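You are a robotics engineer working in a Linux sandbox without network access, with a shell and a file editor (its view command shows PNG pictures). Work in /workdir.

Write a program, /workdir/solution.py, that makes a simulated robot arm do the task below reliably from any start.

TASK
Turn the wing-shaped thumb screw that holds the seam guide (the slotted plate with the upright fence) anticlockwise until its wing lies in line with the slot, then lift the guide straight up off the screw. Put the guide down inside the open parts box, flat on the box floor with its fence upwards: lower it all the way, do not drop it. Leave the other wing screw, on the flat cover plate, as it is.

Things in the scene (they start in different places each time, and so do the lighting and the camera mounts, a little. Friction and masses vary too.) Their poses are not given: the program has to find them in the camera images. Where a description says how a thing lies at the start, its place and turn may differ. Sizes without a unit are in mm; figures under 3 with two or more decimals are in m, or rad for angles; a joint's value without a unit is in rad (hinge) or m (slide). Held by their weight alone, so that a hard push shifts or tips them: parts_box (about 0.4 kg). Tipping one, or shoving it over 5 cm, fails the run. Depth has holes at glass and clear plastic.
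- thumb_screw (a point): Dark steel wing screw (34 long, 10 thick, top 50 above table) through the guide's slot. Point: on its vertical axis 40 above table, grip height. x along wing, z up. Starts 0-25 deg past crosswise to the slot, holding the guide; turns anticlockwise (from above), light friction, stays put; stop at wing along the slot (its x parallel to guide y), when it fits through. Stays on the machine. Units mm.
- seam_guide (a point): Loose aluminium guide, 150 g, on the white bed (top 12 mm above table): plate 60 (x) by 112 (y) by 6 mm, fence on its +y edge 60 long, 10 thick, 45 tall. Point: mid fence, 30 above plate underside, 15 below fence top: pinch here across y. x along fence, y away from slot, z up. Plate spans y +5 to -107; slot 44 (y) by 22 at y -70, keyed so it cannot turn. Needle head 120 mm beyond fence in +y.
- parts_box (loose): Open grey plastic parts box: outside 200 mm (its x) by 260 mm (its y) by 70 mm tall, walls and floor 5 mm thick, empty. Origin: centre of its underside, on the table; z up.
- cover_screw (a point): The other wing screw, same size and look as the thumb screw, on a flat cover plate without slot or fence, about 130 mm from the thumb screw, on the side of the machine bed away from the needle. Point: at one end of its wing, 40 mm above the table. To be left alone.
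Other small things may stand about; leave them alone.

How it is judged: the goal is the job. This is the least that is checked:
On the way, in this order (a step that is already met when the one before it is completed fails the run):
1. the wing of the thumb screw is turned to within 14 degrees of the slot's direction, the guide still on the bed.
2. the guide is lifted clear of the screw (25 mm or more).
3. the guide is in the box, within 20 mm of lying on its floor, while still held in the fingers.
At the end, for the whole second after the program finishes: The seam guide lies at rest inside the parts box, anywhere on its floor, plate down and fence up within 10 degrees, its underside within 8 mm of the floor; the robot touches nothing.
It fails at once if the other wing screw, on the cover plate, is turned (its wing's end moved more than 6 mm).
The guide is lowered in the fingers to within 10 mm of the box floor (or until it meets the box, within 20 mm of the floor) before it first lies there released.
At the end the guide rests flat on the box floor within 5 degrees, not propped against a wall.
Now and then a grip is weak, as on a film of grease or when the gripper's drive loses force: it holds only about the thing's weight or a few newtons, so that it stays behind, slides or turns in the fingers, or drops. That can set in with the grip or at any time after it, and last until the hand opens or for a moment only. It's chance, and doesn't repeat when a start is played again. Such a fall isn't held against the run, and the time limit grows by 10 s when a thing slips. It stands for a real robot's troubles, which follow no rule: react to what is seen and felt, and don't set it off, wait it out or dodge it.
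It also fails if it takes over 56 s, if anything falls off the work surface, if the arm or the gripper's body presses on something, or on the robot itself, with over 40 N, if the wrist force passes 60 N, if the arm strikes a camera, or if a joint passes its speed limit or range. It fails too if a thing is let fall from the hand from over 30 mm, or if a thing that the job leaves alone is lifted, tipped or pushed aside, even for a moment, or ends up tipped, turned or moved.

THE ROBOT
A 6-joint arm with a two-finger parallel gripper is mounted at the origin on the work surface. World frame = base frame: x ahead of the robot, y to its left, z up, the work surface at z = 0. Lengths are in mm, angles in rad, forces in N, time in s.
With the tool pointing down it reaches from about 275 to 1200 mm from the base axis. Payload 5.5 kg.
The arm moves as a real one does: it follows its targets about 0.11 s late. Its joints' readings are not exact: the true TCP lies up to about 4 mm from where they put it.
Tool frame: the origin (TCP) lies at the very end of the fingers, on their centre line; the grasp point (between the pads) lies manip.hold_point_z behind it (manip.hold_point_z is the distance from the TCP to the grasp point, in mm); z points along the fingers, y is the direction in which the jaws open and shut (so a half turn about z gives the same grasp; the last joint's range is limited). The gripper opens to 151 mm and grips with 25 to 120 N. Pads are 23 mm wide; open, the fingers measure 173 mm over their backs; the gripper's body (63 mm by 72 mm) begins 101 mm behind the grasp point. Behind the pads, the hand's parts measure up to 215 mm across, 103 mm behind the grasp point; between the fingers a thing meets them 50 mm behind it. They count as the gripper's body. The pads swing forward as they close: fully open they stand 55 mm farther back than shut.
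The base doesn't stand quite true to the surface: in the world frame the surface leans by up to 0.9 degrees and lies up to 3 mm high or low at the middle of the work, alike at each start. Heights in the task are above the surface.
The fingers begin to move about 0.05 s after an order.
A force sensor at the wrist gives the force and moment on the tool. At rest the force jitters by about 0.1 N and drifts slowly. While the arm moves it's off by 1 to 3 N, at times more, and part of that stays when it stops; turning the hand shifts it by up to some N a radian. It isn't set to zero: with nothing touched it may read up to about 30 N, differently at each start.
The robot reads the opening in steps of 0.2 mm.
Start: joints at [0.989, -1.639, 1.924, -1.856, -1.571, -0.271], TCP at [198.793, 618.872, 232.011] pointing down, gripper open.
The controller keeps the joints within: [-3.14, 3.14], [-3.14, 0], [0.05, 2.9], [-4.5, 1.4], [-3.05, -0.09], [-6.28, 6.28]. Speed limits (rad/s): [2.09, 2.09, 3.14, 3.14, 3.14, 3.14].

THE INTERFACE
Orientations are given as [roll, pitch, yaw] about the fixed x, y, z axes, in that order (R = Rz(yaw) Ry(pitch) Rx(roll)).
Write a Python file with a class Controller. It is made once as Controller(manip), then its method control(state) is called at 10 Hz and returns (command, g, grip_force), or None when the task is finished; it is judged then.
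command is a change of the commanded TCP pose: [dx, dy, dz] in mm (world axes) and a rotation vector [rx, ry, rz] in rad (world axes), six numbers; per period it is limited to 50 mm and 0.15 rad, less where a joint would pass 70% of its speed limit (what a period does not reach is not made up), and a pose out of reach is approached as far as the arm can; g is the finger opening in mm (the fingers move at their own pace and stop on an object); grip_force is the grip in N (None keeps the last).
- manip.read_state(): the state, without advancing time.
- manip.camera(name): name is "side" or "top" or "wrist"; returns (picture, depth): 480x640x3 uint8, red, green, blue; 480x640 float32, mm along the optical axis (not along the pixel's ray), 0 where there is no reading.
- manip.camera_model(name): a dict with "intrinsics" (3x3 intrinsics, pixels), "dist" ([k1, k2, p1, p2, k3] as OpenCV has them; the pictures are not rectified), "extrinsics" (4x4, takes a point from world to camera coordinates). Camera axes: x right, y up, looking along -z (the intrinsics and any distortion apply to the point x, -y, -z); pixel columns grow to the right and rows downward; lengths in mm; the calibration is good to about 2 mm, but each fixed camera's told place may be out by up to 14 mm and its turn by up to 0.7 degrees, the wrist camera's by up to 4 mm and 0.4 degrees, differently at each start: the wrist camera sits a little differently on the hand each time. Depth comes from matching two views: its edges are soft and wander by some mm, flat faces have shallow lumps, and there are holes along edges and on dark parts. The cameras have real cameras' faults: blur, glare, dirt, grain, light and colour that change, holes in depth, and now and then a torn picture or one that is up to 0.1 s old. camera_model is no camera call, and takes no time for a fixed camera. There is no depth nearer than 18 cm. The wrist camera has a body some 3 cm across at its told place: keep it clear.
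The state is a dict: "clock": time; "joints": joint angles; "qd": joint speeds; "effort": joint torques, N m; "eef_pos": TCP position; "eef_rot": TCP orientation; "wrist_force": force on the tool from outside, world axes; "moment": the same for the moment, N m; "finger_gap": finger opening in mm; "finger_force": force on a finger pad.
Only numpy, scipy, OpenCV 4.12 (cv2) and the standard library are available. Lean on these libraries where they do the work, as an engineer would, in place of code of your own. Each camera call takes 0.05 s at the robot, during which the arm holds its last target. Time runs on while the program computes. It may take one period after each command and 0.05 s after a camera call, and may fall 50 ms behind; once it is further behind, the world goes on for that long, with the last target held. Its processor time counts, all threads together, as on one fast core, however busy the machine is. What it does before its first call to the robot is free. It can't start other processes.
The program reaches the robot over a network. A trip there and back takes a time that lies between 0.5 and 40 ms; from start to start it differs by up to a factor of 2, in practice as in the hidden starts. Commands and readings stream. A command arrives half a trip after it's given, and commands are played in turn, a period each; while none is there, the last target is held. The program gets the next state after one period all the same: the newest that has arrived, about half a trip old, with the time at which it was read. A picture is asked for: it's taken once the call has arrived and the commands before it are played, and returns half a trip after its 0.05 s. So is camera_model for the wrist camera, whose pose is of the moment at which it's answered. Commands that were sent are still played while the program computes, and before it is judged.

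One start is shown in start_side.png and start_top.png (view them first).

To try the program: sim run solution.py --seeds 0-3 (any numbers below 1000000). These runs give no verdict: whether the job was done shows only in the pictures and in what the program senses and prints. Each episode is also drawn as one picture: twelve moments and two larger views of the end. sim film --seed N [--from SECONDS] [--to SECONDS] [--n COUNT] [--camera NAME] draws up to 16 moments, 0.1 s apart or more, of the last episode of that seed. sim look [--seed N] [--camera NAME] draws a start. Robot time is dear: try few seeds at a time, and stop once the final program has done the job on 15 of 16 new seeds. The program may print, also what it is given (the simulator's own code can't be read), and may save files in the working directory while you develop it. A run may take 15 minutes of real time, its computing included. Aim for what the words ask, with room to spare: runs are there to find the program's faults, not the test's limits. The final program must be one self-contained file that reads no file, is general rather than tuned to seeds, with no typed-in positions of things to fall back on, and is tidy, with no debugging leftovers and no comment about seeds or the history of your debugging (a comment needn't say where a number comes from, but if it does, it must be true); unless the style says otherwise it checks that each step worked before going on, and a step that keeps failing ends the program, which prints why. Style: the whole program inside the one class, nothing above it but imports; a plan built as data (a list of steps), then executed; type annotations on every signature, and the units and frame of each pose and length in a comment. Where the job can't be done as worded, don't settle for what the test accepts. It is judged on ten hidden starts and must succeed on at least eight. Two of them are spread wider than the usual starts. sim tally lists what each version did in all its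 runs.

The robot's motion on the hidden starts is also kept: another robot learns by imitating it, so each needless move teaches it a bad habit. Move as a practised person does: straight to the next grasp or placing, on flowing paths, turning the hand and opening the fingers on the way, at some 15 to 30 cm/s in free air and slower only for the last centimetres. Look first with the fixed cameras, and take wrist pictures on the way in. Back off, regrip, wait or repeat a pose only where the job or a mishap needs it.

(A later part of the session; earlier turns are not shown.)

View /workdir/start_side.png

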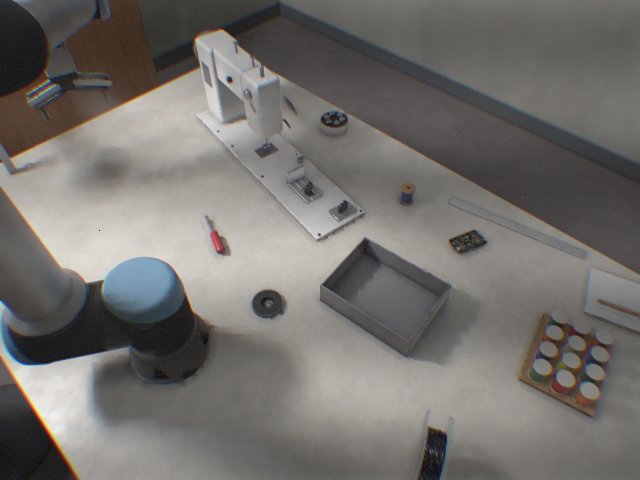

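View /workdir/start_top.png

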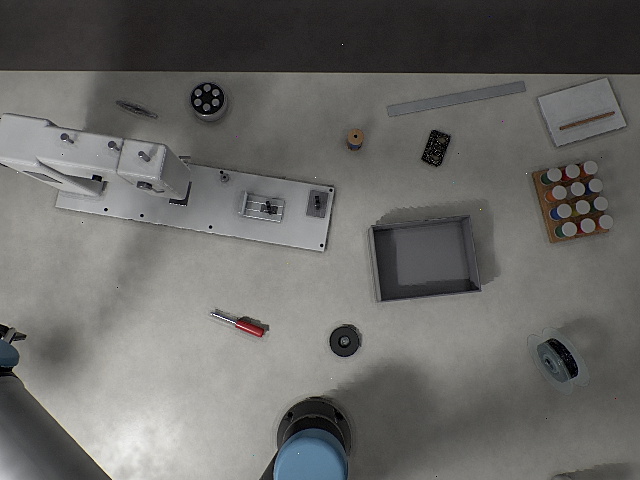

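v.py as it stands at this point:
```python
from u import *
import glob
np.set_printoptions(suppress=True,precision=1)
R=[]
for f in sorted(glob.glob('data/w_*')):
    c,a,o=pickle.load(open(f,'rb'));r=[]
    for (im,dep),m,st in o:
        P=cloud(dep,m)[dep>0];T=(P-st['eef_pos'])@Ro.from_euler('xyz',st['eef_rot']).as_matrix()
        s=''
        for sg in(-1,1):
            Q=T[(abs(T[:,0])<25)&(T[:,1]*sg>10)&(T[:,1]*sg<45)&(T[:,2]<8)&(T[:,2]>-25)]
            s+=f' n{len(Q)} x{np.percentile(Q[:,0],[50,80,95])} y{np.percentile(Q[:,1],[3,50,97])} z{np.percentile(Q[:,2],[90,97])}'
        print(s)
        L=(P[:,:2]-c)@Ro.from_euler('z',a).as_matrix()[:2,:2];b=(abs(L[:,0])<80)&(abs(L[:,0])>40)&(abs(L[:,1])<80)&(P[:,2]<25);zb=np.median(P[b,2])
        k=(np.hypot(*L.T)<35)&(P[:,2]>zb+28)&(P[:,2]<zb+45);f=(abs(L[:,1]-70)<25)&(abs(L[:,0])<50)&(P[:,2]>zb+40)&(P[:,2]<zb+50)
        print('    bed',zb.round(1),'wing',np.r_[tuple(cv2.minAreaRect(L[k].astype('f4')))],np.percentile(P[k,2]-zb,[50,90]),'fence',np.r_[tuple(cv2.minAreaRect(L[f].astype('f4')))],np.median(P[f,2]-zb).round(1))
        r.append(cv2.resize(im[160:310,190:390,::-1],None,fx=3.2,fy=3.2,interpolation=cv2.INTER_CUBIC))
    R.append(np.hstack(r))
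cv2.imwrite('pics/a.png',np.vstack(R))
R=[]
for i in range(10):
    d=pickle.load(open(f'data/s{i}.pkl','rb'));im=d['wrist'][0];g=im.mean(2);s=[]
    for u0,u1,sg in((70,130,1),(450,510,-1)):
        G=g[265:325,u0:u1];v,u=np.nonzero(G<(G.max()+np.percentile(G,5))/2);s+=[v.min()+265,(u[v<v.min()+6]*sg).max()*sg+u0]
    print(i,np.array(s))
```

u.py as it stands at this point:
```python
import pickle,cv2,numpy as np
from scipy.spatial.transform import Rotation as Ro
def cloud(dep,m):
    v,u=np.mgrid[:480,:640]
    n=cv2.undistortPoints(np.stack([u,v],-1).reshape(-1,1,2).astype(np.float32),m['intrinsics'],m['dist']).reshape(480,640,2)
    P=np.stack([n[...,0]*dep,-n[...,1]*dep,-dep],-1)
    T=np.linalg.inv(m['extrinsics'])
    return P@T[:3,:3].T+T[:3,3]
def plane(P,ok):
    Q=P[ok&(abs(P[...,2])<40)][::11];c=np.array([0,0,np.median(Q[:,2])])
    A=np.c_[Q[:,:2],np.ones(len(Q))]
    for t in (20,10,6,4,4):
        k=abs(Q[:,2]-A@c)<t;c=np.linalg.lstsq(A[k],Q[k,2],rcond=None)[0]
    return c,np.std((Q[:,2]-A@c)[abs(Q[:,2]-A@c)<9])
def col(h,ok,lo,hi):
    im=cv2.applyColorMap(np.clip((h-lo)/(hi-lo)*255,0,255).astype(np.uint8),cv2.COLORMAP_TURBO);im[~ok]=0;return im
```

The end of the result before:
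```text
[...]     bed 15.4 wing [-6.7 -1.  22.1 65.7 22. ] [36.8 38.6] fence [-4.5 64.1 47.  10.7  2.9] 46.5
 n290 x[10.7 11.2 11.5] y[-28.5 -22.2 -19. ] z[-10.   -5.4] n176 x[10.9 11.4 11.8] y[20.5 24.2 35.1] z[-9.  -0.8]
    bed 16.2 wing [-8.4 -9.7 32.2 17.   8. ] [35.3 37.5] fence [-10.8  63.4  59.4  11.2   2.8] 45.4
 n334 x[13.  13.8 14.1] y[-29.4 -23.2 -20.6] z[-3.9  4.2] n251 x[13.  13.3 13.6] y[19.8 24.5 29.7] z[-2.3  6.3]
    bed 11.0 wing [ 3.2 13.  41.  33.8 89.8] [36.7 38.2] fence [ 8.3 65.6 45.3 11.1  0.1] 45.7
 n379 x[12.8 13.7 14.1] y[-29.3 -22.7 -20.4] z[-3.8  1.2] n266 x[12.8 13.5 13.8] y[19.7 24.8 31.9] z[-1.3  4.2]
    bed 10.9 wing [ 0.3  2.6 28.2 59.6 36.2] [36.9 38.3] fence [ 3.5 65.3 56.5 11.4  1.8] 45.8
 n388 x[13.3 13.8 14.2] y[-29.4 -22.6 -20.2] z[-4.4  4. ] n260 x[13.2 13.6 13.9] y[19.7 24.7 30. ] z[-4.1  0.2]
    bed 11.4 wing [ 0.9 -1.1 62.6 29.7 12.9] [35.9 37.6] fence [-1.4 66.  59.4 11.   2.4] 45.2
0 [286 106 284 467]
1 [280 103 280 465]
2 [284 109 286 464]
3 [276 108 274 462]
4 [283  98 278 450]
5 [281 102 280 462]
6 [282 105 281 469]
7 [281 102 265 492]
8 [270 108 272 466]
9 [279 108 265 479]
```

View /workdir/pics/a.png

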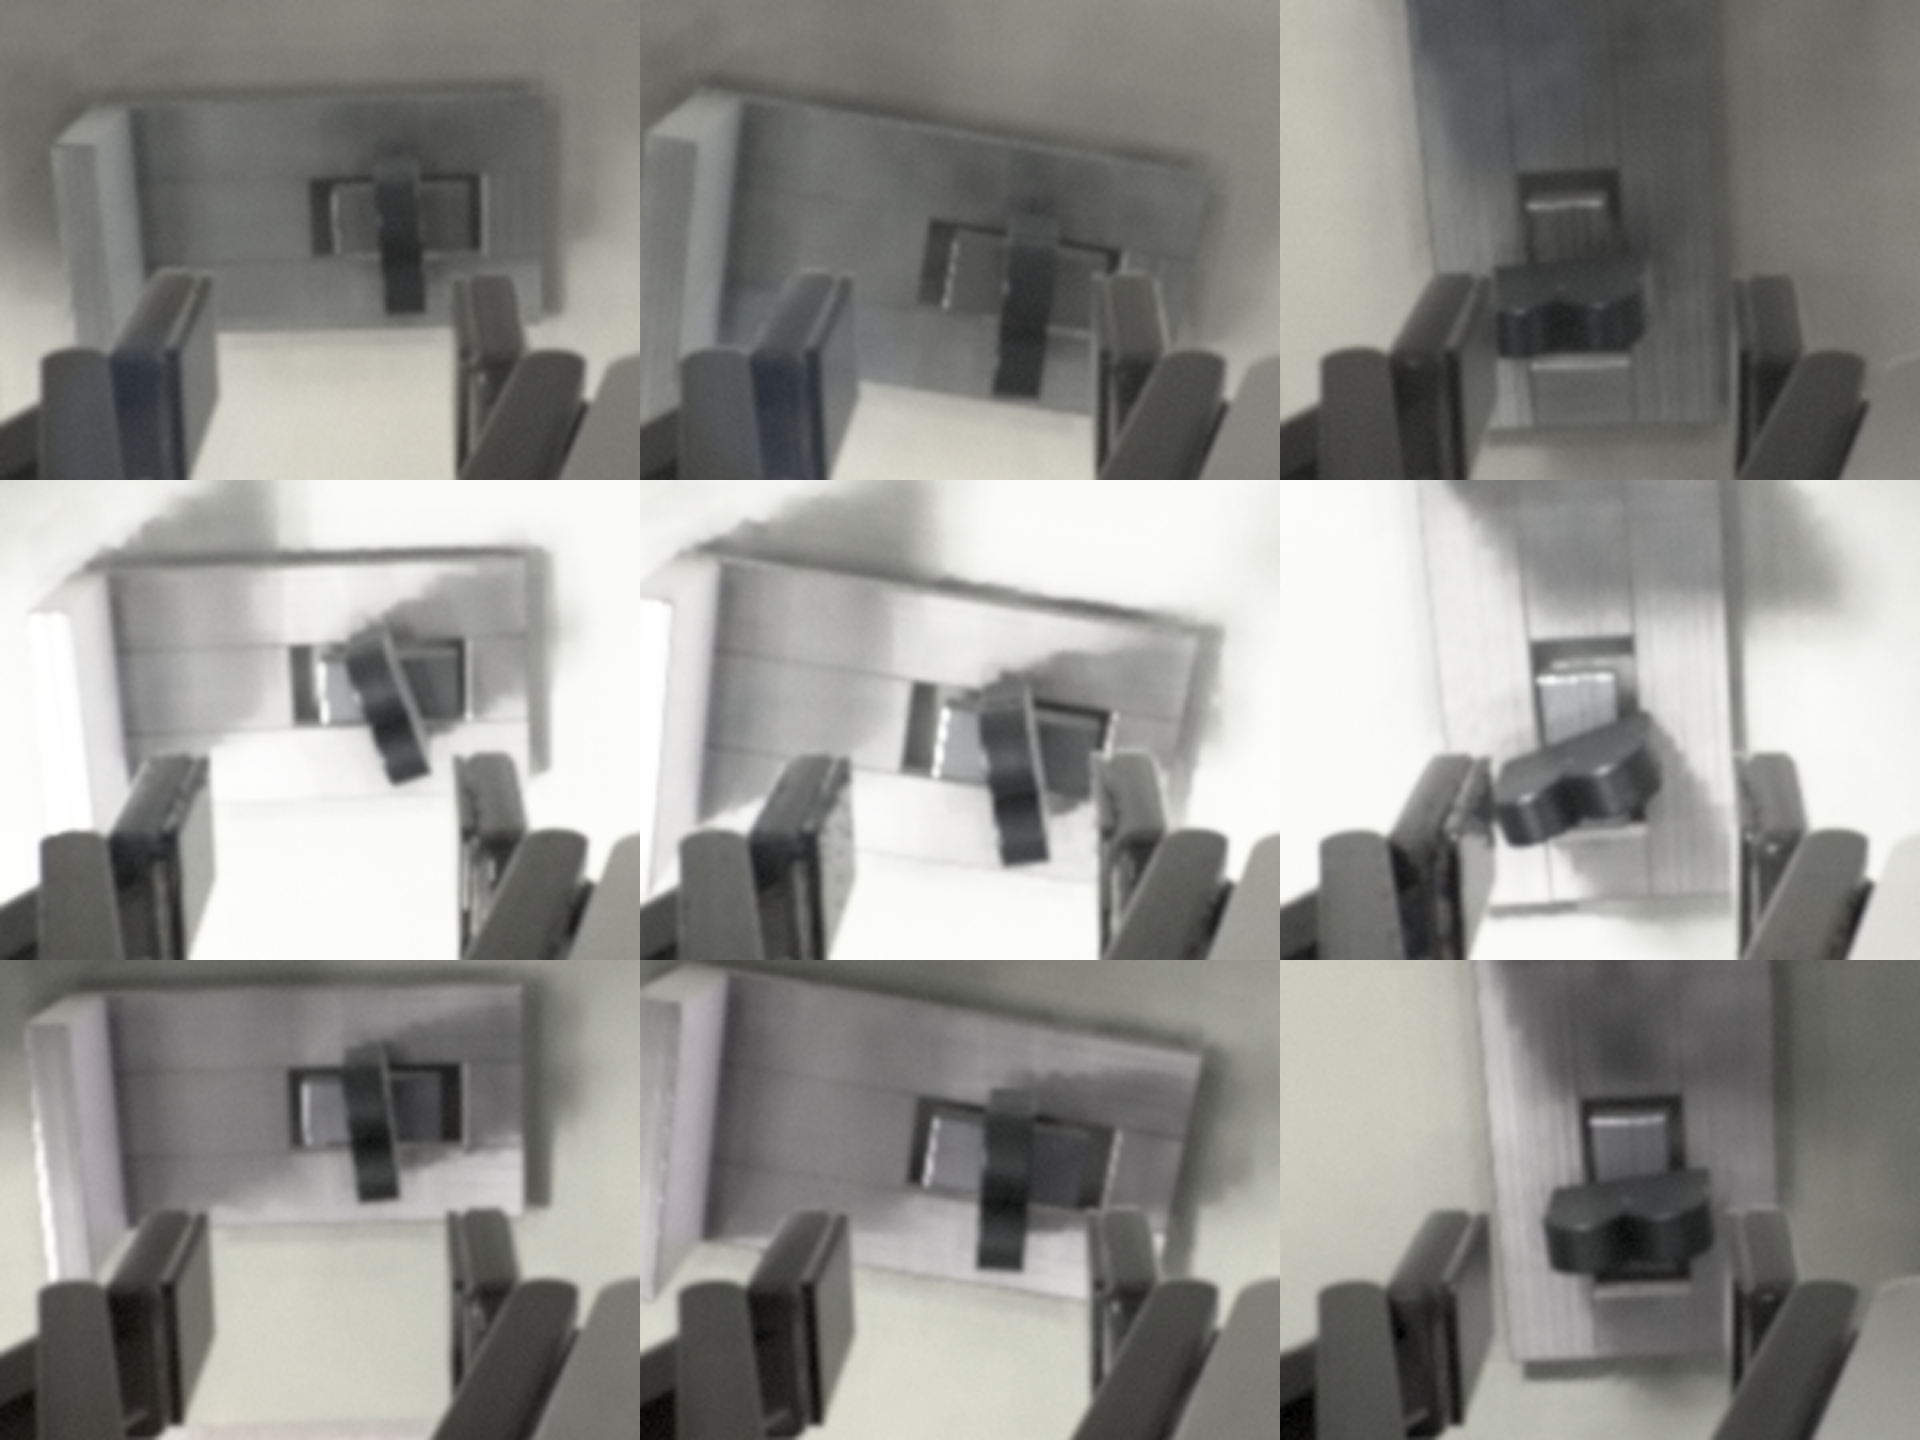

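```bash
cd /workdir; cat > solution.py <<'E'
from typing import Callable, Generator, Optional

import cv2
import numpy as np
from scipy.spatial.transform import Rotation


class Controller:
    """Turns the thumb screw, lifts the seam guide off it and lays the guide in the parts box.

    Units: lengths in mm, angles in rad, forces in N, moments in N m, time in s.
    A pose is a 4x4 matrix from a thing's frame to the world frame, unless noted. Frames:
      world    the robot's base frame.
      tool     origin at the TCP, z along the fingers, y across the jaws, camera on the +x side.
      guide    origin at the slot's centre on the plate's top face, y towards the fence, z up.
      wing     origin on the screw's axis level with the plate's top, x along the wing, z up.
      machine  origin on the table under the thumb screw, y towards the needle, z up.
      box      origin at the centre of its underside, y along its long side, z up.

    A step of the plan is a generator: it yields one motion command per period and returns
    None if it worked, or else the reason why not.
    """

    Step = Generator[np.ndarray, None, Optional[str]]

    # Shapes to match, each in its thing's frame (mm). A layer is (lowest z, highest z, weight,
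    # patches). A patch (x0, x1, y0, y1, sign) says that the surface seen there lies within (+1)
    # or outside (-1) those heights; later patches cover earlier ones.
    MACHINE_SHAPE = [
        (6.5, 70, 1.0, [(-110, 110, -190, 150, -1), (-90, 90, -170, 150, 1)]),
        (28, 70, 0.5, [(-50, 50, -60, 110, -1), (-30, 30, 64, 76, 1), (-12, 12, -7, 7, 1)]),
        (150, 340, 0.5, [(-80, 80, 0, 180, -1), (-45, 45, 200, 300, 1)]),
    ]
    BOX_SHAPE = [
        (28, 85, 1.0, [(-115, 115, -145, 145, -1), (-102, 102, -132, 132, 1),
                       (-90, 90, -120, 120, -1)]),
    ]
    GUIDE_SHAPE = [
        (-3, 3, 1.0, [(-40, 40, -47, 75, -1), (-30, 30, -37, 65, 1), (-11, 11, -22, 22, 0)]),
        (15, 43, 1.0, [(-40, 40, 50, 90, -1), (-30, 30, 65, 75, 1)]),
    ]
    WING_SHAPE = [(18, 36, 1.0, [(-26, 26, -20, 20, -1), (-17, 17, -5, 5, 1)])]

    # Lengths in mm, in the frame named.
    PLATE_THICKNESS = 6.0       # guide z
    PLATE_REACH = 107.0         # guide y, from the fence to the plate's far end
    FENCE_Y = 70.0              # guide y of the fence's middle
    PINCH_Z = 10.0              # guide or wing z of the TCP when pinching
    HOP_Z = 56.0                # guide or wing z of the TCP when passing over wing and fence
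    PINCH_WIDTH = 10.0          # tool y, thickness of the wing and of the fence
    OPEN_GAP = 36.0             # tool y
    PAD_HALF_WIDTH = 11.5       # tool x
    LOOK_BACK = 42.0            # tool x of the guide when it is looked at, clear of the fingers
    TRAVEL_HEIGHT = 125.0       # world z of the TCP above the table when looking or carrying
    HEAD_BYPASS = (190.0, 90.0)  # machine |x| and y of the corner that leads round the needle head
    PLACE_Y = 35.0              # box |y| of the fence when the guide is laid down
    BOX_INSIDE = (95.0, 125.0)  # box x and y, half sizes
    BOX_FLOOR = 5.0             # box z

    PERIOD = 0.1                # s
    FAST, NEAR, SLOW, TOUCH = 280.0, 170.0, 60.0, 10.0  # mm/s along the path
    ACCELERATION = 700.0        # mm/s^2
    TURN_RADIUS = 200.0         # mm of path that one rad of the hand's turning counts for
    GRIP_FORCE = 25.0           # N
    MIN_SCORE = 0.33            # a perfect match of a shape scores 1
    MAX_FAILURES = 4            # of any one step

    def __init__(self, manip: object) -> None:
        self.manip = manip
        self.state: dict = {}
        self.rays: dict = {}            # per camera: pixel rays at unit depth, camera frame
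        self.target = np.eye(4)         # commanded tool pose
        self.gap = self.OPEN_GAP        # commanded opening, mm
        self.tare = np.zeros(3)         # wrist force with nothing touched, N, world axes
        self.mount = np.eye(4)          # wrist camera's pose in the tool frame
        self.machine = np.eye(4)        # machine pose
        self.box = np.eye(4)            # box pose
        self.guide = np.eye(4)          # guide pose, as last seen or felt
        self.wing = np.eye(4)           # wing pose
        self.in_hand = np.eye(4)        # guide's pose in the tool frame when pinched
        self.floor_z = 0.0              # world z of the box floor, mm
        self.locked = True              # the wing lies across the slot
        self.moved = False              # the guide may have left its seat

        # "when": the step is skipped unless this holds. "retry": where to go on after a failure;
        # "recover": what to do first.
        again = {"recover": self.stand_back, "retry": "inspect"}
        self.plan = [
            {"name": "survey", "do": self.survey, "retry": "survey"},
            {"name": "approach", "do": self.approach, "retry": "approach"},
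            {"name": "inspect", "do": self.inspect, "recover": self.shift_view, "retry": "inspect"},
            {"name": "pinch wing", "do": self.pinch_wing, "when": self.is_locked, **again},
            {"name": "turn wing", "do": self.turn_wing, "when": self.is_locked, **again},
            {"name": "pinch fence", "do": self.pinch_fence, **again},
            {"name": "lift", "do": self.lift, **again},
            {"name": "carry", "do": self.carry, **again},
            {"name": "lower", "do": self.lower, **again},
            {"name": "let go", "do": self.stand_back, "retry": "let go"},
            {"name": "verify", "do": self.verify, "retry": "inspect"},
        ]
        self.commands = self.execute()

    def control(self, state: dict) -> Optional[tuple]:
        self.state = state
        command = next(self.commands, None)
        return None if command is None else (command, self.gap, self.GRIP_FORCE)

    def execute(self) -> Generator[np.ndarray, None, None]:
        """Runs the plan, until it is done or one of its steps has failed too often."""
        self.target = self.tool_pose()
        wrist = self.manip.camera_model("wrist")
        self.mount = np.linalg.inv(wrist["extrinsics"] @ self.target)
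        self.rays["wrist"] = self.pixel_rays(wrist)
        names = [step["name"] for step in self.plan]
        failures = dict.fromkeys(names, 0)
        index = 0
        while index < len(self.plan):
            step, name = self.plan[index], names[index]
            index += 1
            if "when" in step and not step["when"]():
                continue
            problem = yield from step["do"]()
            if problem is None:
                continue
            failures[name] += 1
            print(f"{self.state['clock']:.1f} s: '{name}' failed: {problem}")
            if failures[name] == self.MAX_FAILURES:
                print(f"Giving up: '{name}' keeps failing: {problem}")
                return
            if "recover" in step:
                yield from step["recover"]()
            index = names.index(step["retry"])
        print("Done: the guide lies flat in the box.")

    # ------------------------------------------------------------------ steps

    def survey(self) -> Step:
        """Finds machine and box with the top camera, or failing that with the side camera."""
        for camera in ("top", "side"):
            model = self.manip.camera_model(camera)
            self.rays[camera] = self.pixel_rays(model)
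            points = self.transform(np.linalg.inv(model["extrinsics"]), self.cloud(camera))
            points = points[(points[:, 2] > -50) & (np.hypot(*points[:, :2].T) < 1100)]
            planes = self.find_planes(points[points[:, 2] < 50], 1, 6.0)
            if not planes:
                continue
            found = []
            for shape, turn in ((self.MACHINE_SHAPE, np.pi), (self.BOX_SHAPE, np.pi / 2)):
                _, rough = self.match(points[::2], shape, planes[0], 700, 10, turn, 0.1)
                found.append(self.match(points, shape, rough, 24, 4, 0.09, 0.018))
            if all(score > self.MIN_SCORE for score, _ in found):
                self.machine, self.box = (pose for _, pose in found)
                self.guide = self.machine
                return None
        yield np.zeros(6)
        return "the fixed cameras do not show both the machine and the box"

    def approach(self) -> Step:
        """Sweeps round the needle head to where the wrist camera sees the guide."""
        view = self.view_pose(np.arctan2(self.machine[1, 3], self.machine[0, 3]))
        route = [(view, self.FAST, 0)]
        to_machine = np.linalg.inv(self.machine)
        start, end = (to_machine @ self.target)[:2, 3], (to_machine @ view)[:2, 3]
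        side, along = self.HEAD_BYPASS
        if start[1] > along and abs(np.interp(along, [end[1], start[1]], [end[0], start[0]])) < side:
            corner = self.between(self.target, view, 0.75)
            corner[:2, 3] = self.transform(self.machine, [np.copysign(side, start[0]), along, 0])[:2]
            route.insert(0, (corner, self.FAST, 200))
        self.zero_force()
        return (yield from self.move(route, self.bumped))

    def inspect(self) -> Step:
        """Measures the guide and, while the guide sits under it, the wing."""
        points = yield from self.look()
        guide = self.find_guide(points, anywhere=self.moved)
        if guide is None:
            return "the wrist camera does not show the guide"
        self.guide = guide
        seated = not self.moved or np.linalg.norm(guide[:3, 3] - self.wing[:3, 3]) < 10
        self.locked = False
        if seated:
            score, wing = self.match(points, self.WING_SHAPE, guide, 9, 1, np.pi / 2, 0.04)
            if score < self.MIN_SCORE:
                return "the wrist camera does not show the wing"
            self.wing = wing
            self.locked = abs(self.turn_left()) > np.radians(8)
        return None

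    def pinch_wing(self) -> Step:
        return (yield from self.pinch(self.wing, self.yaw(self.target), []))

    def turn_wing(self) -> Step:
        """Turns the wing into line with the slot, giving way to side loads, and lets it go."""
        turn = self.turn_left()
        start = self.yaw(self.target)
        end = self.target @ self.pose(turn=[0, 0, -turn])
        problem = yield from self.move([(end, self.FAST, 0)], self.wing_slipped, comply=True)
        yield np.zeros(6)
        problem = problem or self.wing_slipped()
        self.wing = self.wing @ self.pose(turn=[0, 0, self.yaw(self.target) - start])
        return problem or (yield from self.open_fingers())

    def pinch_fence(self) -> Step:
        fence = self.guide @ self.pose([0, self.FENCE_Y, 0])
        rise = self.transform(fence, [0, 0, self.HOP_Z])[2] - self.target[2, 3]
        lead_in = [(self.raised(self.target, rise), self.NEAR, 22)] if rise > 0 else []
        # The camera faces away from the robot's base, which keeps the last joint mid-range.
        problem = yield from self.pinch(fence, np.arctan2(fence[1, 3], fence[0, 3]), lead_in)
        self.in_hand = np.linalg.inv(self.target) @ self.guide
        return problem

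    def lift(self) -> Step:
        """Lifts the guide straight up until it is clear of the wing; sets it back if it catches."""
        start = self.target
        self.moved = True
        route = [(self.raised(start, 10), self.SLOW / 2, 0), (self.raised(start, 58), 2 * self.SLOW, 0)]
        problem = yield from self.move(route, self.guide_troubled, comply=True, flow_out=True)
        if problem and not self.guide_lost():
            yield from self.move([(start, self.SLOW, 0)], self.touched_down)
        return problem

    def carry(self) -> Step:
        """Carries the guide, level, over the rim to just short of its place in the box."""
        yaw = self.nearest_yaw(self.yaw(self.box), self.yaw(self.target))
        over = self.upright(self.box[:3, 3] + [0, 0, self.TRAVEL_HEIGHT], yaw)
        over = over @ self.pose([0, -np.copysign(self.PLACE_Y, self.in_hand[1, 3]), 0])
        top = self.raised(self.target, max(over[2, 3] - self.target[2, 3], 10))
        distance = np.linalg.norm(over[:3, 3] - top[:3, 3])
        short = over.copy()
        short[:2, 3] += (top - over)[:2, 3] * min(35 / distance, 0.5)
        problem = yield from self.move([(top, self.NEAR, 40), (short, self.FAST, 0)],
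                                       self.guide_lost, flow_in=True, flow_out=True)
        self.guide = (self.tool_pose() if problem else over) @ self.in_hand
        return problem

    def lower(self) -> Step:
        """Sees how the guide hangs and how deep the floor is, then lowers until it is felt."""
        over = self.guide @ np.linalg.inv(self.in_hand)
        plate = None
        for _ in range(3):
            points = self.transform(self.mount, self.cloud("wrist"))  # tool frame
            plate = self.find_held_plate(points)
            if plate is not None:
                break
        if plate is None:
            plate = self.in_hand
        self.floor_z, doubt = self.find_floor(self.transform(self.tool_pose(), points))

        # Level a guide that has turned between the pads. "hang" is how far the plate's underside
        # lies below the TCP (mm), at the fence and at the far end.
        normal = plate[:3, 2]
        if abs(normal[0]) > 0.035:
            over = over @ self.pose(turn=[0, -np.arctan(normal[0] / normal[2]), 0])
        ends = np.array([0, np.copysign(self.PLATE_REACH, self.in_hand[1, 3])])
        hang = abs(normal @ plate[:3, 3] - normal[1] * ends) / np.hypot(normal[0], normal[2])
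        drop = over[2, 3] - self.floor_z - hang - self.PLATE_THICKNESS
        near = [(over, self.NEAR, 35), (self.raised(over, 20 - drop.min()), self.NEAR, 0),
                (self.raised(over, doubt - drop[0]), self.SLOW, 0),
                (self.raised(over, -doubt - 5 - drop[0]), self.TOUCH, 0)]
        self.zero_force()
        yield from self.move(near, self.lowering_ended, flow_in=True)
        self.guide = self.tool_pose() @ self.in_hand
        if not self.touched_down():
            return self.guide_lost() or "the box floor was not felt"
        return None

    def stand_back(self) -> Step:
        """Opens the fingers and withdraws to where the wrist camera sees the guide."""
        problem = yield from self.open_fingers()
        if problem:
            return problem
        view = self.view_pose(self.yaw(self.target))
        route = [(view, self.NEAR, 0)]
        rise = min(view[2, 3] - self.target[2, 3], 75)
        if rise > 20:
            route.insert(0, (self.target @ self.pose([0, 0, -rise]), self.NEAR, 30))
        return (yield from self.move(route))

    def shift_view(self) -> Step:
        """Moves up and back, for a wider view with the glare in another place."""
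        return (yield from self.move([(self.target @ self.pose([-25, 0, -25]), self.NEAR, 0)]))

    def verify(self) -> Step:
        """Checks that the guide lies flat on the box floor."""
        for _ in range(self.MAX_FAILURES):
            guide = self.find_guide((yield from self.look()), anywhere=False)
            if guide is not None:
                self.guide = guide
                flat = guide[2, 2] > np.cos(np.radians(4))
                down = abs(guide[2, 3] - self.PLATE_THICKNESS - self.floor_z) < 10
                return None if flat and down else "the guide does not lie flat on the box floor"
            yield from self.shift_view()
        return "the guide is not where it was laid down"

    # ------------------------------------------------------------------ handling

    def pinch(self, frame: np.ndarray, heading: float, lead_in: list) -> Step:
        """Comes down on a wing or fence lying along the x axis of the pose `frame` and grips it.

        Of the two equal grasps it takes that whose world yaw is nearer to `heading`.
        """
        grasp = frame @ self.pose([0, 0, self.PINCH_Z], [np.pi, 0, 0])
        if np.cos(self.yaw(grasp) - heading) < 0:
            grasp = grasp @ self.pose(turn=[0, 0, np.pi])
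        route = lead_in + [(grasp @ self.pose([0, 0, self.PINCH_Z - self.HOP_Z]), self.FAST, 16),
                           (grasp @ self.pose([0, 0, -30]), self.NEAR, 0), (grasp, self.SLOW, 0)]
        self.zero_force()
        problem = yield from self.move(route, self.bumped)
        if problem:
            return problem
        self.zero_force()
        self.gap = self.PINCH_WIDTH + 5
        yield np.zeros(6)
        self.gap = 0.0
        for _ in range(15):
            before = self.state["finger_gap"]
            yield self.command(self.pose(self.give_way()) @ self.target)
            if before < self.OPEN_GAP - 5 and abs(self.state["finger_gap"] - before) < 0.3:
                break
        if abs(self.state["finger_gap"] - self.PINCH_WIDTH) > 3:
            return f"the fingers stopped {self.state['finger_gap']:.1f} mm apart"
        return None

    def open_fingers(self) -> Step:
        self.gap = self.OPEN_GAP
        for _ in range(15):
            if self.state["finger_gap"] > self.PINCH_WIDTH + 6:
                return None
            yield np.zeros(6)
        return "the fingers do not open"

    def is_locked(self) -> bool:
        return self.locked

    def turn_left(self) -> float:
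        """The anticlockwise turn (rad) that brings the wing into line with the slot."""
        return self.nearest_yaw(self.yaw(self.guide) + np.pi / 2 - self.yaw(self.wing), np.pi / 4)

    def view_pose(self, heading: float) -> np.ndarray:
        """The tool pose for looking at the guide, with its world yaw near `heading`."""
        position = [*self.guide[:2, 3], self.machine[2, 3] + self.TRAVEL_HEIGHT]
        view = self.upright(position, self.nearest_yaw(self.yaw(self.guide), heading))
        return view @ self.pose([-self.LOOK_BACK, 0, 0])

    # ------------------------------------------------------------------ touch

    def zero_force(self) -> None:
        self.tare = np.array(self.state["wrist_force"])

    def force(self) -> np.ndarray:
        """Contact force on the tool (N, world axes)."""
        return self.state["wrist_force"] - self.tare

    def give_way(self) -> np.ndarray:
        """One period's level shift (mm, world axes) that eases a side load on the tool."""
        load = self.force() * [1, 1, 0]
        size = np.linalg.norm(load)
        return load / max(size, 1.0) * np.clip(0.015 * (size - 4), 0, 0.6)

    def bumped(self) -> Optional[str]:
        return "the hand met an obstacle" if np.linalg.norm(self.force()) > 18 else None

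    def wing_slipped(self) -> Optional[str]:
        if abs(self.state["finger_gap"] - self.PINCH_WIDTH) > 3:
            return "the wing does not turn with the fingers"
        return "the screw pushes back hard" if np.linalg.norm(self.force()) > 40 else None

    def guide_lost(self) -> Optional[str]:
        lost = self.state["finger_gap"] < self.PINCH_WIDTH - 4
        return "the guide slipped from the fingers" if lost else None

    def guide_troubled(self) -> Optional[str]:
        return "the guide catches" if self.force()[2] < -15 else self.guide_lost()

    def touched_down(self) -> Optional[str]:
        return "the guide touched down" if self.force()[2] > 4.5 else None

    def lowering_ended(self) -> Optional[str]:
        return self.touched_down() or self.guide_lost()

    # ------------------------------------------------------------------ motion

    def move(self, route: list, stop: Optional[Callable[[], Optional[str]]] = None,
             comply: bool = False, flow_in: bool = False, flow_out: bool = False) -> Step:
        """Follows a route of (tool pose, speed to it in mm/s, rounding of its corner in mm).

        Ends early with the answer of `stop` as soon as that gives one. With `comply` the path
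        gives way to side loads; with `flow_in` or `flow_out` it begins or ends in motion.
        """
        shift = np.zeros(3)  # mm, world axes
        for pose in self.trajectory(route, flow_in, flow_out):
            if comply:
                shift += self.give_way()
            yield self.command(self.pose(shift) @ pose)
            reason = stop() if stop else None
            if reason:
                return reason
        return None

    def trajectory(self, route: list, flow_in: bool, flow_out: bool) -> list:
        """Tool poses, one per period, along a route with rounded corners and eased speed."""
        # A path point is a world position and a scaled turn from the present target, all in mm.
        base = self.target[:3, :3]
        knots = [np.r_[pose[:3, 3],
                       self.TURN_RADIUS * Rotation.from_matrix(pose[:3, :3] @ base.T).as_rotvec()]
                 for pose in [self.target] + [leg[0] for leg in route]]
        knots.append(knots[-1])
        t = np.linspace(0, 1, 41)[1:, None]
        path, limit = [knots[0]], [route[0][1]]
        for before, knot, after, (_, speed, rounding) in zip(knots, knots[1:], knots[2:], route):
            enter, leave = (knot + way * min(rounding / max(np.linalg.norm(way), 1e-6), 0.95)
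                            for way in (path[-1] - knot, after - knot))
            path.extend(path[-1] + t * (enter - path[-1]))
            path.extend((1 - t) ** 2 * enter + 2 * t * (1 - t) * knot + t ** 2 * leave)
            limit.extend([speed] * 2 * len(t))
        distinct = np.r_[True, np.linalg.norm(np.diff(path, axis=0), axis=1) > 1e-4]
        path, speed = np.array(path)[distinct], np.array(limit, float)[distinct]
        if len(path) < 3:
            return [route[-1][0]]

        steps = np.linalg.norm(np.diff(path, axis=0), axis=1)
        directions = np.diff(path, axis=0) / steps[:, None]
        bend = np.linalg.norm(np.diff(directions, axis=0), axis=1) * 2 / (steps[1:] + steps[:-1])
        speed[1:-1] = np.minimum(speed[1:-1], np.sqrt(2 * self.ACCELERATION / (bend + 1e-9)))
        speed[0] = min(speed[0], 2 * self.SLOW * flow_in)
        speed[-1] = min(speed[-1], 2 * self.SLOW * flow_out)
        for order, lengths in ((speed, steps), (speed[::-1], steps[::-1])):
            for i, length in enumerate(lengths):
                order[i + 1] = min(order[i + 1], np.sqrt(order[i] ** 2 + 2 * self.ACCELERATION * length))
        times = np.r_[0, np.cumsum(2 * steps / (speed[1:] + speed[:-1]))]
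        ticks = np.linspace(0, times[-1], int(np.ceil(times[-1] / self.PERIOD)) + 1)[1:]
        samples = np.column_stack([np.interp(ticks, times, column) for column in path.T])
        attitude = self.pose(-self.target[:3, 3]) @ self.target
        return [self.pose(row[:3], row[3:] / self.TURN_RADIUS) @ attitude for row in samples]

    def command(self, pose: np.ndarray) -> np.ndarray:
        """The command (mm and rad, world axes) that makes the tool pose `pose` the target."""
        turn = Rotation.from_matrix(pose[:3, :3] @ self.target[:3, :3].T).as_rotvec()
        change = np.r_[pose[:3, 3] - self.target[:3, 3], turn]
        self.target = pose
        return change

    # ------------------------------------------------------------------ sight

    def look(self) -> Generator[np.ndarray, None, np.ndarray]:
        """Returns the wrist camera's points (mm, world frame) once the arm has caught up."""
        for _ in range(8):
            if np.linalg.norm(self.state["eef_pos"] - self.target[:3, 3]) < 0.5:
                break
            yield np.zeros(6)
        else:
            self.target = self.tool_pose()  # the controller has cut a command short
        points = self.transform(self.mount, self.cloud("wrist"))
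        return self.transform(self.tool_pose(), points - self.mount_error(points))

    def mount_error(self, points: np.ndarray) -> np.ndarray:
        """How far off the fingertips appear among `points` (both in mm, tool frame)."""
        x, y, z = points[(abs(points[:, 2] + 17) < 9) & (abs(points[:, 0]) < 22)].T
        fronts, insides = [], []
        for side in (-1, 1):
            finger = abs(side * y - self.state["finger_gap"] / 2 - 5) < 13
            if finger.sum() < 30:
                return np.zeros(3)
            fronts.append(np.percentile(x[finger], 80))
            insides.append(side * np.percentile(side * y[finger & (x > fronts[-1] - 2)], 4))
        return np.clip([np.mean(fronts) - self.PAD_HALF_WIDTH, np.mean(insides), 0], -6, 6)

    def find_guide(self, points: np.ndarray, anywhere: bool) -> Optional[np.ndarray]:
        """The guide's pose among `points` (mm, world frame), or None.

        It is sought close to its last pose or, with `anywhere`, all around and at any turn.
        """
        span, turn, count = (160, np.pi, 6) if anywhere else (40, 0.2, 3)
        points = points[np.hypot(*(points[:, :2] - self.guide[:2, 3]).T) < span + 90]
        points = points[points[:, 2] < self.target[2, 3] - 5]
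        candidates = []
        for plane in self.find_planes(points, count, 1.2):
            # A plane is either the plate's top or what the plate lies on.
            local = np.linalg.inv(plane) @ self.guide
            spot = self.transform(np.linalg.inv(plane), [*self.guide[:2, 3], plane[2, 3]])
            for height in (0, self.PLATE_THICKNESS):
                guess = plane @ self.pose([*spot[:2], height], [0, 0, self.yaw(local)])
                candidates.append(self.match(points[::5], self.GUIDE_SHAPE, guess, span, 4, turn, 0.1))
        if not candidates:
            return None
        _, rough = candidates[np.argmax([score for score, _ in candidates])]
        score, guide = self.match(points, self.GUIDE_SHAPE, rough, 7, 1, 0.09, 0.015)
        return guide if score > self.MIN_SCORE else None

    def find_held_plate(self, points: np.ndarray) -> Optional[np.ndarray]:
        """The plane of the held guide's plate among `points`, or None (mm, tool frame)."""
        along = points[:, 1] * np.sign(self.in_hand[1, 3])
        close = (abs(points[:, 0]) < 32) & (abs(along - 62) < 42) & (abs(points[:, 2] - 22) < 26)
        planes = self.find_planes(points[close], 1, 1.2)
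        return planes[0] if planes else None

    def find_floor(self, points: np.ndarray) -> tuple:
        """World z of the box floor among `points` (world frame) and its uncertainty, in mm."""
        local = self.transform(np.linalg.inv(self.box), points[::5])
        inside = (abs(local) < [self.BOX_INSIDE[0] - 30, self.BOX_INSIDE[1] - 45, 30]).all(axis=1)
        if inside.sum() < 50:
            return self.box[2, 3] + self.BOX_FLOOR, 18.0
        return float(np.median(points[::5][inside, 2])), 3.0

    def cloud(self, camera: str) -> np.ndarray:
        """Takes a picture; returns the points that have depth (mm, camera frame)."""
        depth = self.manip.camera(camera)[1].ravel()
        return (self.rays[camera] * depth[:, None])[depth > 0]

    @staticmethod
    def pixel_rays(model: dict) -> np.ndarray:
        """Each pixel's ray at unit depth, in the camera frame."""
        x, y = cv2.initInverseRectificationMap(model["intrinsics"], model["dist"], np.eye(3),
                                               np.eye(3), (640, 480), cv2.CV_32FC1)
        return np.dstack([x, -y, -np.ones_like(x)]).reshape(-1, 3)

    def find_planes(self, points: np.ndarray, count: int, tolerance: float) -> list:
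        """Up to `count` planes that lean by under 50 degrees, largest first (RANSAC).

        Each is a pose in the frame of `points`, with z as its normal; all lengths in mm.
        """
        random = np.random.default_rng(0)
        points = points[::len(points) // 6000 + 1]
        planes = []
        while len(planes) < count and len(points) > 60:
            a, b, c = points[random.integers(len(points), size=(3, 200))]
            normals = np.cross(b - a, c - a)
            normals /= np.linalg.norm(normals, axis=1, keepdims=True) + 1e-9
            near = abs(points @ normals.T - (a * normals).sum(axis=1)) < tolerance
            votes = near.sum(axis=0) * (abs(normals[:, 2]) > 0.64)
            if votes.max() < 40:
                break
            inliers = near[:, votes.argmax()]
            for _ in range(3):
                centre = points[inliers].mean(axis=0)
                normal = np.linalg.eigh(np.cov(points[inliers].T))[1][:, 0]
                offsets = abs((points - centre) @ normal)
                inliers = offsets < tolerance
            lean = Rotation.align_vectors([normal * np.sign(normal[2])], [[0, 0, 1]])[0]
            planes.append(self.pose(centre, lean.as_rotvec()))
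            points = points[offsets > 2 * tolerance]
        return planes

    def match(self, points: np.ndarray, shape: list, guess: np.ndarray, span: float, cell: float,
              turn: float, turn_step: float) -> tuple:
        """The (score, pose) at which `shape` fits `points` (mm, world frame) best.

        The shape slides up to `span` mm over a grid of `cell` mm in the xy plane of the pose
        `guess`, and turns up to `turn` rad about its z. Cells without depth count for nothing.
        """
        reach = max(np.hypot(max(-x0, x1), max(-y0, y1))
                    for layer in shape for x0, x1, y0, y1, _ in layer[3])
        radius, slide = int(reach / cell) + 1, int(span / cell)
        size = 2 * (radius + slide) + 1
        local = self.transform(np.linalg.inv(guess), points)
        row, column = np.rint(local[:, :2].T / cell).astype(int) + radius + slide
        within = (row >= 0) & (row < size) & (column >= 0) & (column < size)
        index, height = (row * size + column)[within], local[within, 2]
        hits = np.maximum(np.bincount(index, minlength=size * size), 1)

        angles = np.linspace(-turn, turn, 2 * round(turn / turn_step) + 1)
        scores = np.zeros((len(angles), 2 * slide + 1, 2 * slide + 1), np.float32)
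        for low, high, weight, patches in shape:
            votes = np.where((height > low) & (height < high), 1.0, -1.0)
            seen = np.float32(np.bincount(index, votes, size * size) / hits).reshape(size, size)
            stencil = weight * self.stencil(patches, radius, cell)
            for angle, score in zip(angles, scores):
                spin = cv2.getRotationMatrix2D((radius, radius), np.degrees(angle), 1)
                score += cv2.matchTemplate(seen, cv2.warpAffine(stencil, spin, stencil.shape), cv2.TM_CCORR)
        scores /= sum(layer[2] for layer in shape)

        # The centroid of the peak's top places it more finely than the grid does.
        top = np.argwhere(scores > scores.max() - 0.02)
        top = top[(abs(top - np.unravel_index(scores.argmax(), scores.shape)) <= 4).all(axis=1)]
        k, i, j = np.average(top, axis=0, weights=scores[tuple(top.T)] - scores.max() + 0.02)
        angle = np.interp(k, np.arange(len(angles)), angles)
        fit = self.pose([(i - slide) * cell, (j - slide) * cell, 0], [0, 0, angle])
        return float(scores.max()), guess @ fit

    @staticmethod
    def stencil(patches: list, radius: int, cell: float) -> np.ndarray:
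        """Draws patches on a grid of `cell` mm (rows along x), each sign weighing a half in all."""
        x, y = np.mgrid[-radius:radius + 1, -radius:radius + 1] * cell
        image = np.zeros(x.shape)
        for x0, x1, y0, y1, sign in patches:
            inset = np.minimum.reduce([x - x0, x1 - x, y - y0, y1 - y])
            image += np.clip(inset / cell + 0.5, 0, 1) * (sign - image)
        totals = np.where(image > 0, image[image > 0].sum(), -image[image < 0].sum())
        return np.float32(image / totals / 2)

    # ------------------------------------------------------------------ geometry

    def tool_pose(self) -> np.ndarray:
        """The tool pose as the robot last read it."""
        turn = Rotation.from_euler("xyz", self.state["eef_rot"]).as_rotvec()
        return self.pose(self.state["eef_pos"], turn)

    def upright(self, position: ArrayLike, yaw: float) -> np.ndarray:
        """The tool pose that points straight down at `position` (mm, world frame)."""
        return self.pose(position, [0, 0, yaw]) @ self.pose(turn=[np.pi, 0, 0])

    def raised(self, pose: np.ndarray, height: float) -> np.ndarray:
        """`pose` moved by `height` mm along world z."""
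        return self.pose([0, 0, height]) @ pose

    def between(self, start: np.ndarray, end: np.ndarray, share: float) -> np.ndarray:
        """The pose a `share` of the way from the pose `start` to the pose `end`."""
        change = np.linalg.inv(start) @ end
        turn = Rotation.from_matrix(change[:3, :3]).as_rotvec()
        return start @ self.pose(share * change[:3, 3], share * turn)

    @staticmethod
    def pose(position: ArrayLike = (0, 0, 0), turn: ArrayLike = (0, 0, 0)) -> np.ndarray:
        """The pose with this position (mm) and rotation vector (rad) in its parent frame."""
        matrix = np.eye(4)
        matrix[:3, :3] = Rotation.from_rotvec(turn).as_matrix()
        matrix[:3, 3] = position
        return matrix

    @staticmethod
    def transform(pose: np.ndarray, points: ArrayLike) -> np.ndarray:
        """Takes points (mm) from the frame of `pose` to its parent frame."""
        return np.asarray(points) @ pose[:3, :3].T + pose[:3, 3]

    @staticmethod
    def yaw(pose: np.ndarray) -> float:
        """The heading (rad) of a pose's x axis in its parent frame."""
        return float(np.arctan2(pose[1, 0], pose[0, 0]))

    @staticmethod
    def nearest_yaw(yaw: float, heading: float) -> float:
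        """`yaw`, give or take half turns, as near to `heading` as it comes (rad)."""
        return heading + (yaw - heading + np.pi / 2) % np.pi - np.pi / 2
E
sed -i 's/^from scipy.spatial.transform/from numpy.typing import ArrayLike\n&/' solution.py
cat > dbg_tail.py <<'E'

import pickle,time
np.set_printoptions(suppress=True,precision=1,linewidth=200)
Base=Controller
class Controller(Base):
    def __init__(s,manip):
        s.log=[];s.pics=[];s.cur='';outer=s
        class M:
            def __getattr__(_,a): return getattr(manip,a)
            def camera(_,n):
                r=manip.camera(n);outer.pics.append((n,r,outer.state,outer.mount,outer.guide,outer.cur));return r
        super().__init__(M())
        for st in s.plan: st['do']=s.wrap(st['name'],st['do'])
    def wrap(s,n,f):
        def g():
            s.cur=n;i=len(s.log);r=yield from f()
            F=np.array([l[3] for l in s.log[i:]] or [[0,0,0]])
            print(f"{s.state['clock']:5.1f} {n}: gap {s.state['finger_gap']:.1f} Fend {s.force()} Fmax {abs(F).max(0)} p {s.state['eef_pos']}",*s.notes);s.notes=[];s.cur='rec'
            return r
        return g
    notes=[]
    def match(s,p,sh,g,span,cell,*a):
        r=super().match(p,sh,g,span,cell,*a)
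        if span<30:s.notes=s.notes+[f'| {r[0]:.2f} {r[1][:3,3]} yaw {np.degrees(s.yaw(r[1])):.1f} tilt {np.degrees(np.arccos(r[1][2,2])):.1f}']
        return r
    def mount_error(s,p):
        r=super().mount_error(p);s.notes=s.notes+[f'mount {r[:2]}'];return r
    def find_floor(s,p):
        r=super().find_floor(p);s.notes=s.notes+[f'floor {np.array(r)}'];return r
    def find_held_plate(s,p):
        r=super().find_held_plate(p);s.notes=s.notes+['plate',None if r is None else (np.r_[r[:3,3],np.degrees(r[:2,2])])];return r
    def fault(s,r): return r
    def control(s,st):
        r=super().control(st);s.log.append((s.cur,st,s.target,s.force()))
        if r is None:
            n='data/r_%d.pkl'%(time.time_ns()%10**9);pickle.dump((s.log,s.pics,s.box),open(n,'wb'));print(n,'in box',(np.linalg.inv(s.box)@s.guide)[:3,3])
        return r and s.fault(r)
E
cat > tr.py <<'E'
import pickle,sys,numpy as np
np.set_printoptions(suppress=True,precision=1,linewidth=200)
L=pickle.load(open(sys.argv[1],'rb'))[0];a,b=map(float,sys.argv[2:4]);p=None
for c,s,T,F in L:
    if p and a<=s['clock']<=b:print(f"{s['clock']:.2f} {c:11s}",s['eef_pos'],'v%.0f'%(np.linalg.norm(s['eef_pos']-p['eef_pos'])/(s['clock']-p['clock'])),'y%.1f g%.1f ff%.1f'%(np.degrees(s['eef_rot'][2]),s['finger_gap'],s['finger_force']),F,'%.2f'%s['moment'][2])
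    p=s
E
cat > off.py <<'E'
from u import *
from solution import Controller
import glob,time
np.set_printoptions(suppress=True,precision=1)
class M:
    def __init__(s,d):s.d=d
    def camera(s,n):return s.d[n]
    def camera_model(s,n):return s.d[n+'_m']
for i in range(10):
    d=pickle.load(open(f'data/s{i}.pkl','rb'));c=Controller(M(d));t=time.process_time();c.control(d['st']);print(c.machine[:3,3],np.degrees(c.yaw(c.machine)).round(),c.box[:3,3],np.degrees(c.yaw(c.box)).round(),time.process_time()-t)
for f in sorted(glob.glob('data/w_*')):
    xy,a,o=pickle.load(open(f,'rb'))
    for im,m,st in o:
        c.manip=M({'wrist':im});c.state=st;c.target=c.tool_pose();c.guide=c.pose([*xy,0],[0,0,a]);t=time.process_time()
        try:next(c.inspect())
        except StopIteration as e:print(e.value,c.guide[:3,3],np.degrees(c.yaw(c.guide)).round(1),c.wing[:3,3],np.degrees(c.turn_left()).round(1),time.process_time()-t)
E
OMP_NUM_THREADS=1 python3 off.py
```

```text
[662.8 190.3   6.6] -13.0 [ 615.8 -312.7   -1.4] 8.0 0.310938299
[554.8  19.8   9.3] 0.0 [ 426.5 -429.8    6.7] -1.0 0.292525755
[566.1  55.6   6.4] -11.0 [ 545.5 -285.2    0.6] -1.0 0.2889449730000001
[672.  132.1 -16.1] -11.0 [ 507.5 -245.9  -21.5] -1.0 0.28913453200000006
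[463.2 140.5   3.4] 9.0 [ 439.9 -363.8   -9.1] -3.0 0.29217849500000015
[635.5 232.1   5.6] -7.0 [ 502.6 -390.8   -4. ] -6.0 0.28597316000000017
[612.   63.1   7.4] -4.0 [ 479.  -397.     4.3] -11.0 0.288240042
[486.6 232.1   7.7] 5.0 [ 530.3 -408.3   -0.8] -7.0 0.28923052200000043
[603.5  74.1  -6.3] -7.0 [ 554.7 -372.6  -13. ] -2.0 0.28286498699999996
[588.  254.    2.1] 6.0 [ 481.6 -283.5   -5.1] -11.0 0.2886054210000002
None [551.1  49.7  16.5] -9.1 [549.8  48.7  16.5] 89.9 0.1456348000000003
None [550.4  49.9  16.6] -9.8 [549.2  51.6  16.6] 95.8 0.14636666100000006
None [549.4  50.   16.7] -9.8 [550.8  47.4  16.7] 78.9 0.14364396899999976
None [654.1 187.1  22. ] -12.1 [652.4 186.1  22. ] 70.8 0.13222336099999987
None [654.1 187.5  22.1] -12.2 [651.9 187.6  22.1] 79.5 0.1336970019999999
None [653.6 184.9  22.1] -11.6 [652.4 183.1  22.1] 68.1 0.13224420099999978
None [675.3 125.   17.2] -9.8 [674.6 127.1  17.2] 85.7 0.13689850599999964
None [674.9 125.2  17.1] -9.7 [674.3 127.1  17.1] 87.1 0.13919242700000023
None [673.7 123.7  16.8] -9.9 [671.2 125.2  16.9] 79.5 0.13873340700000014
```

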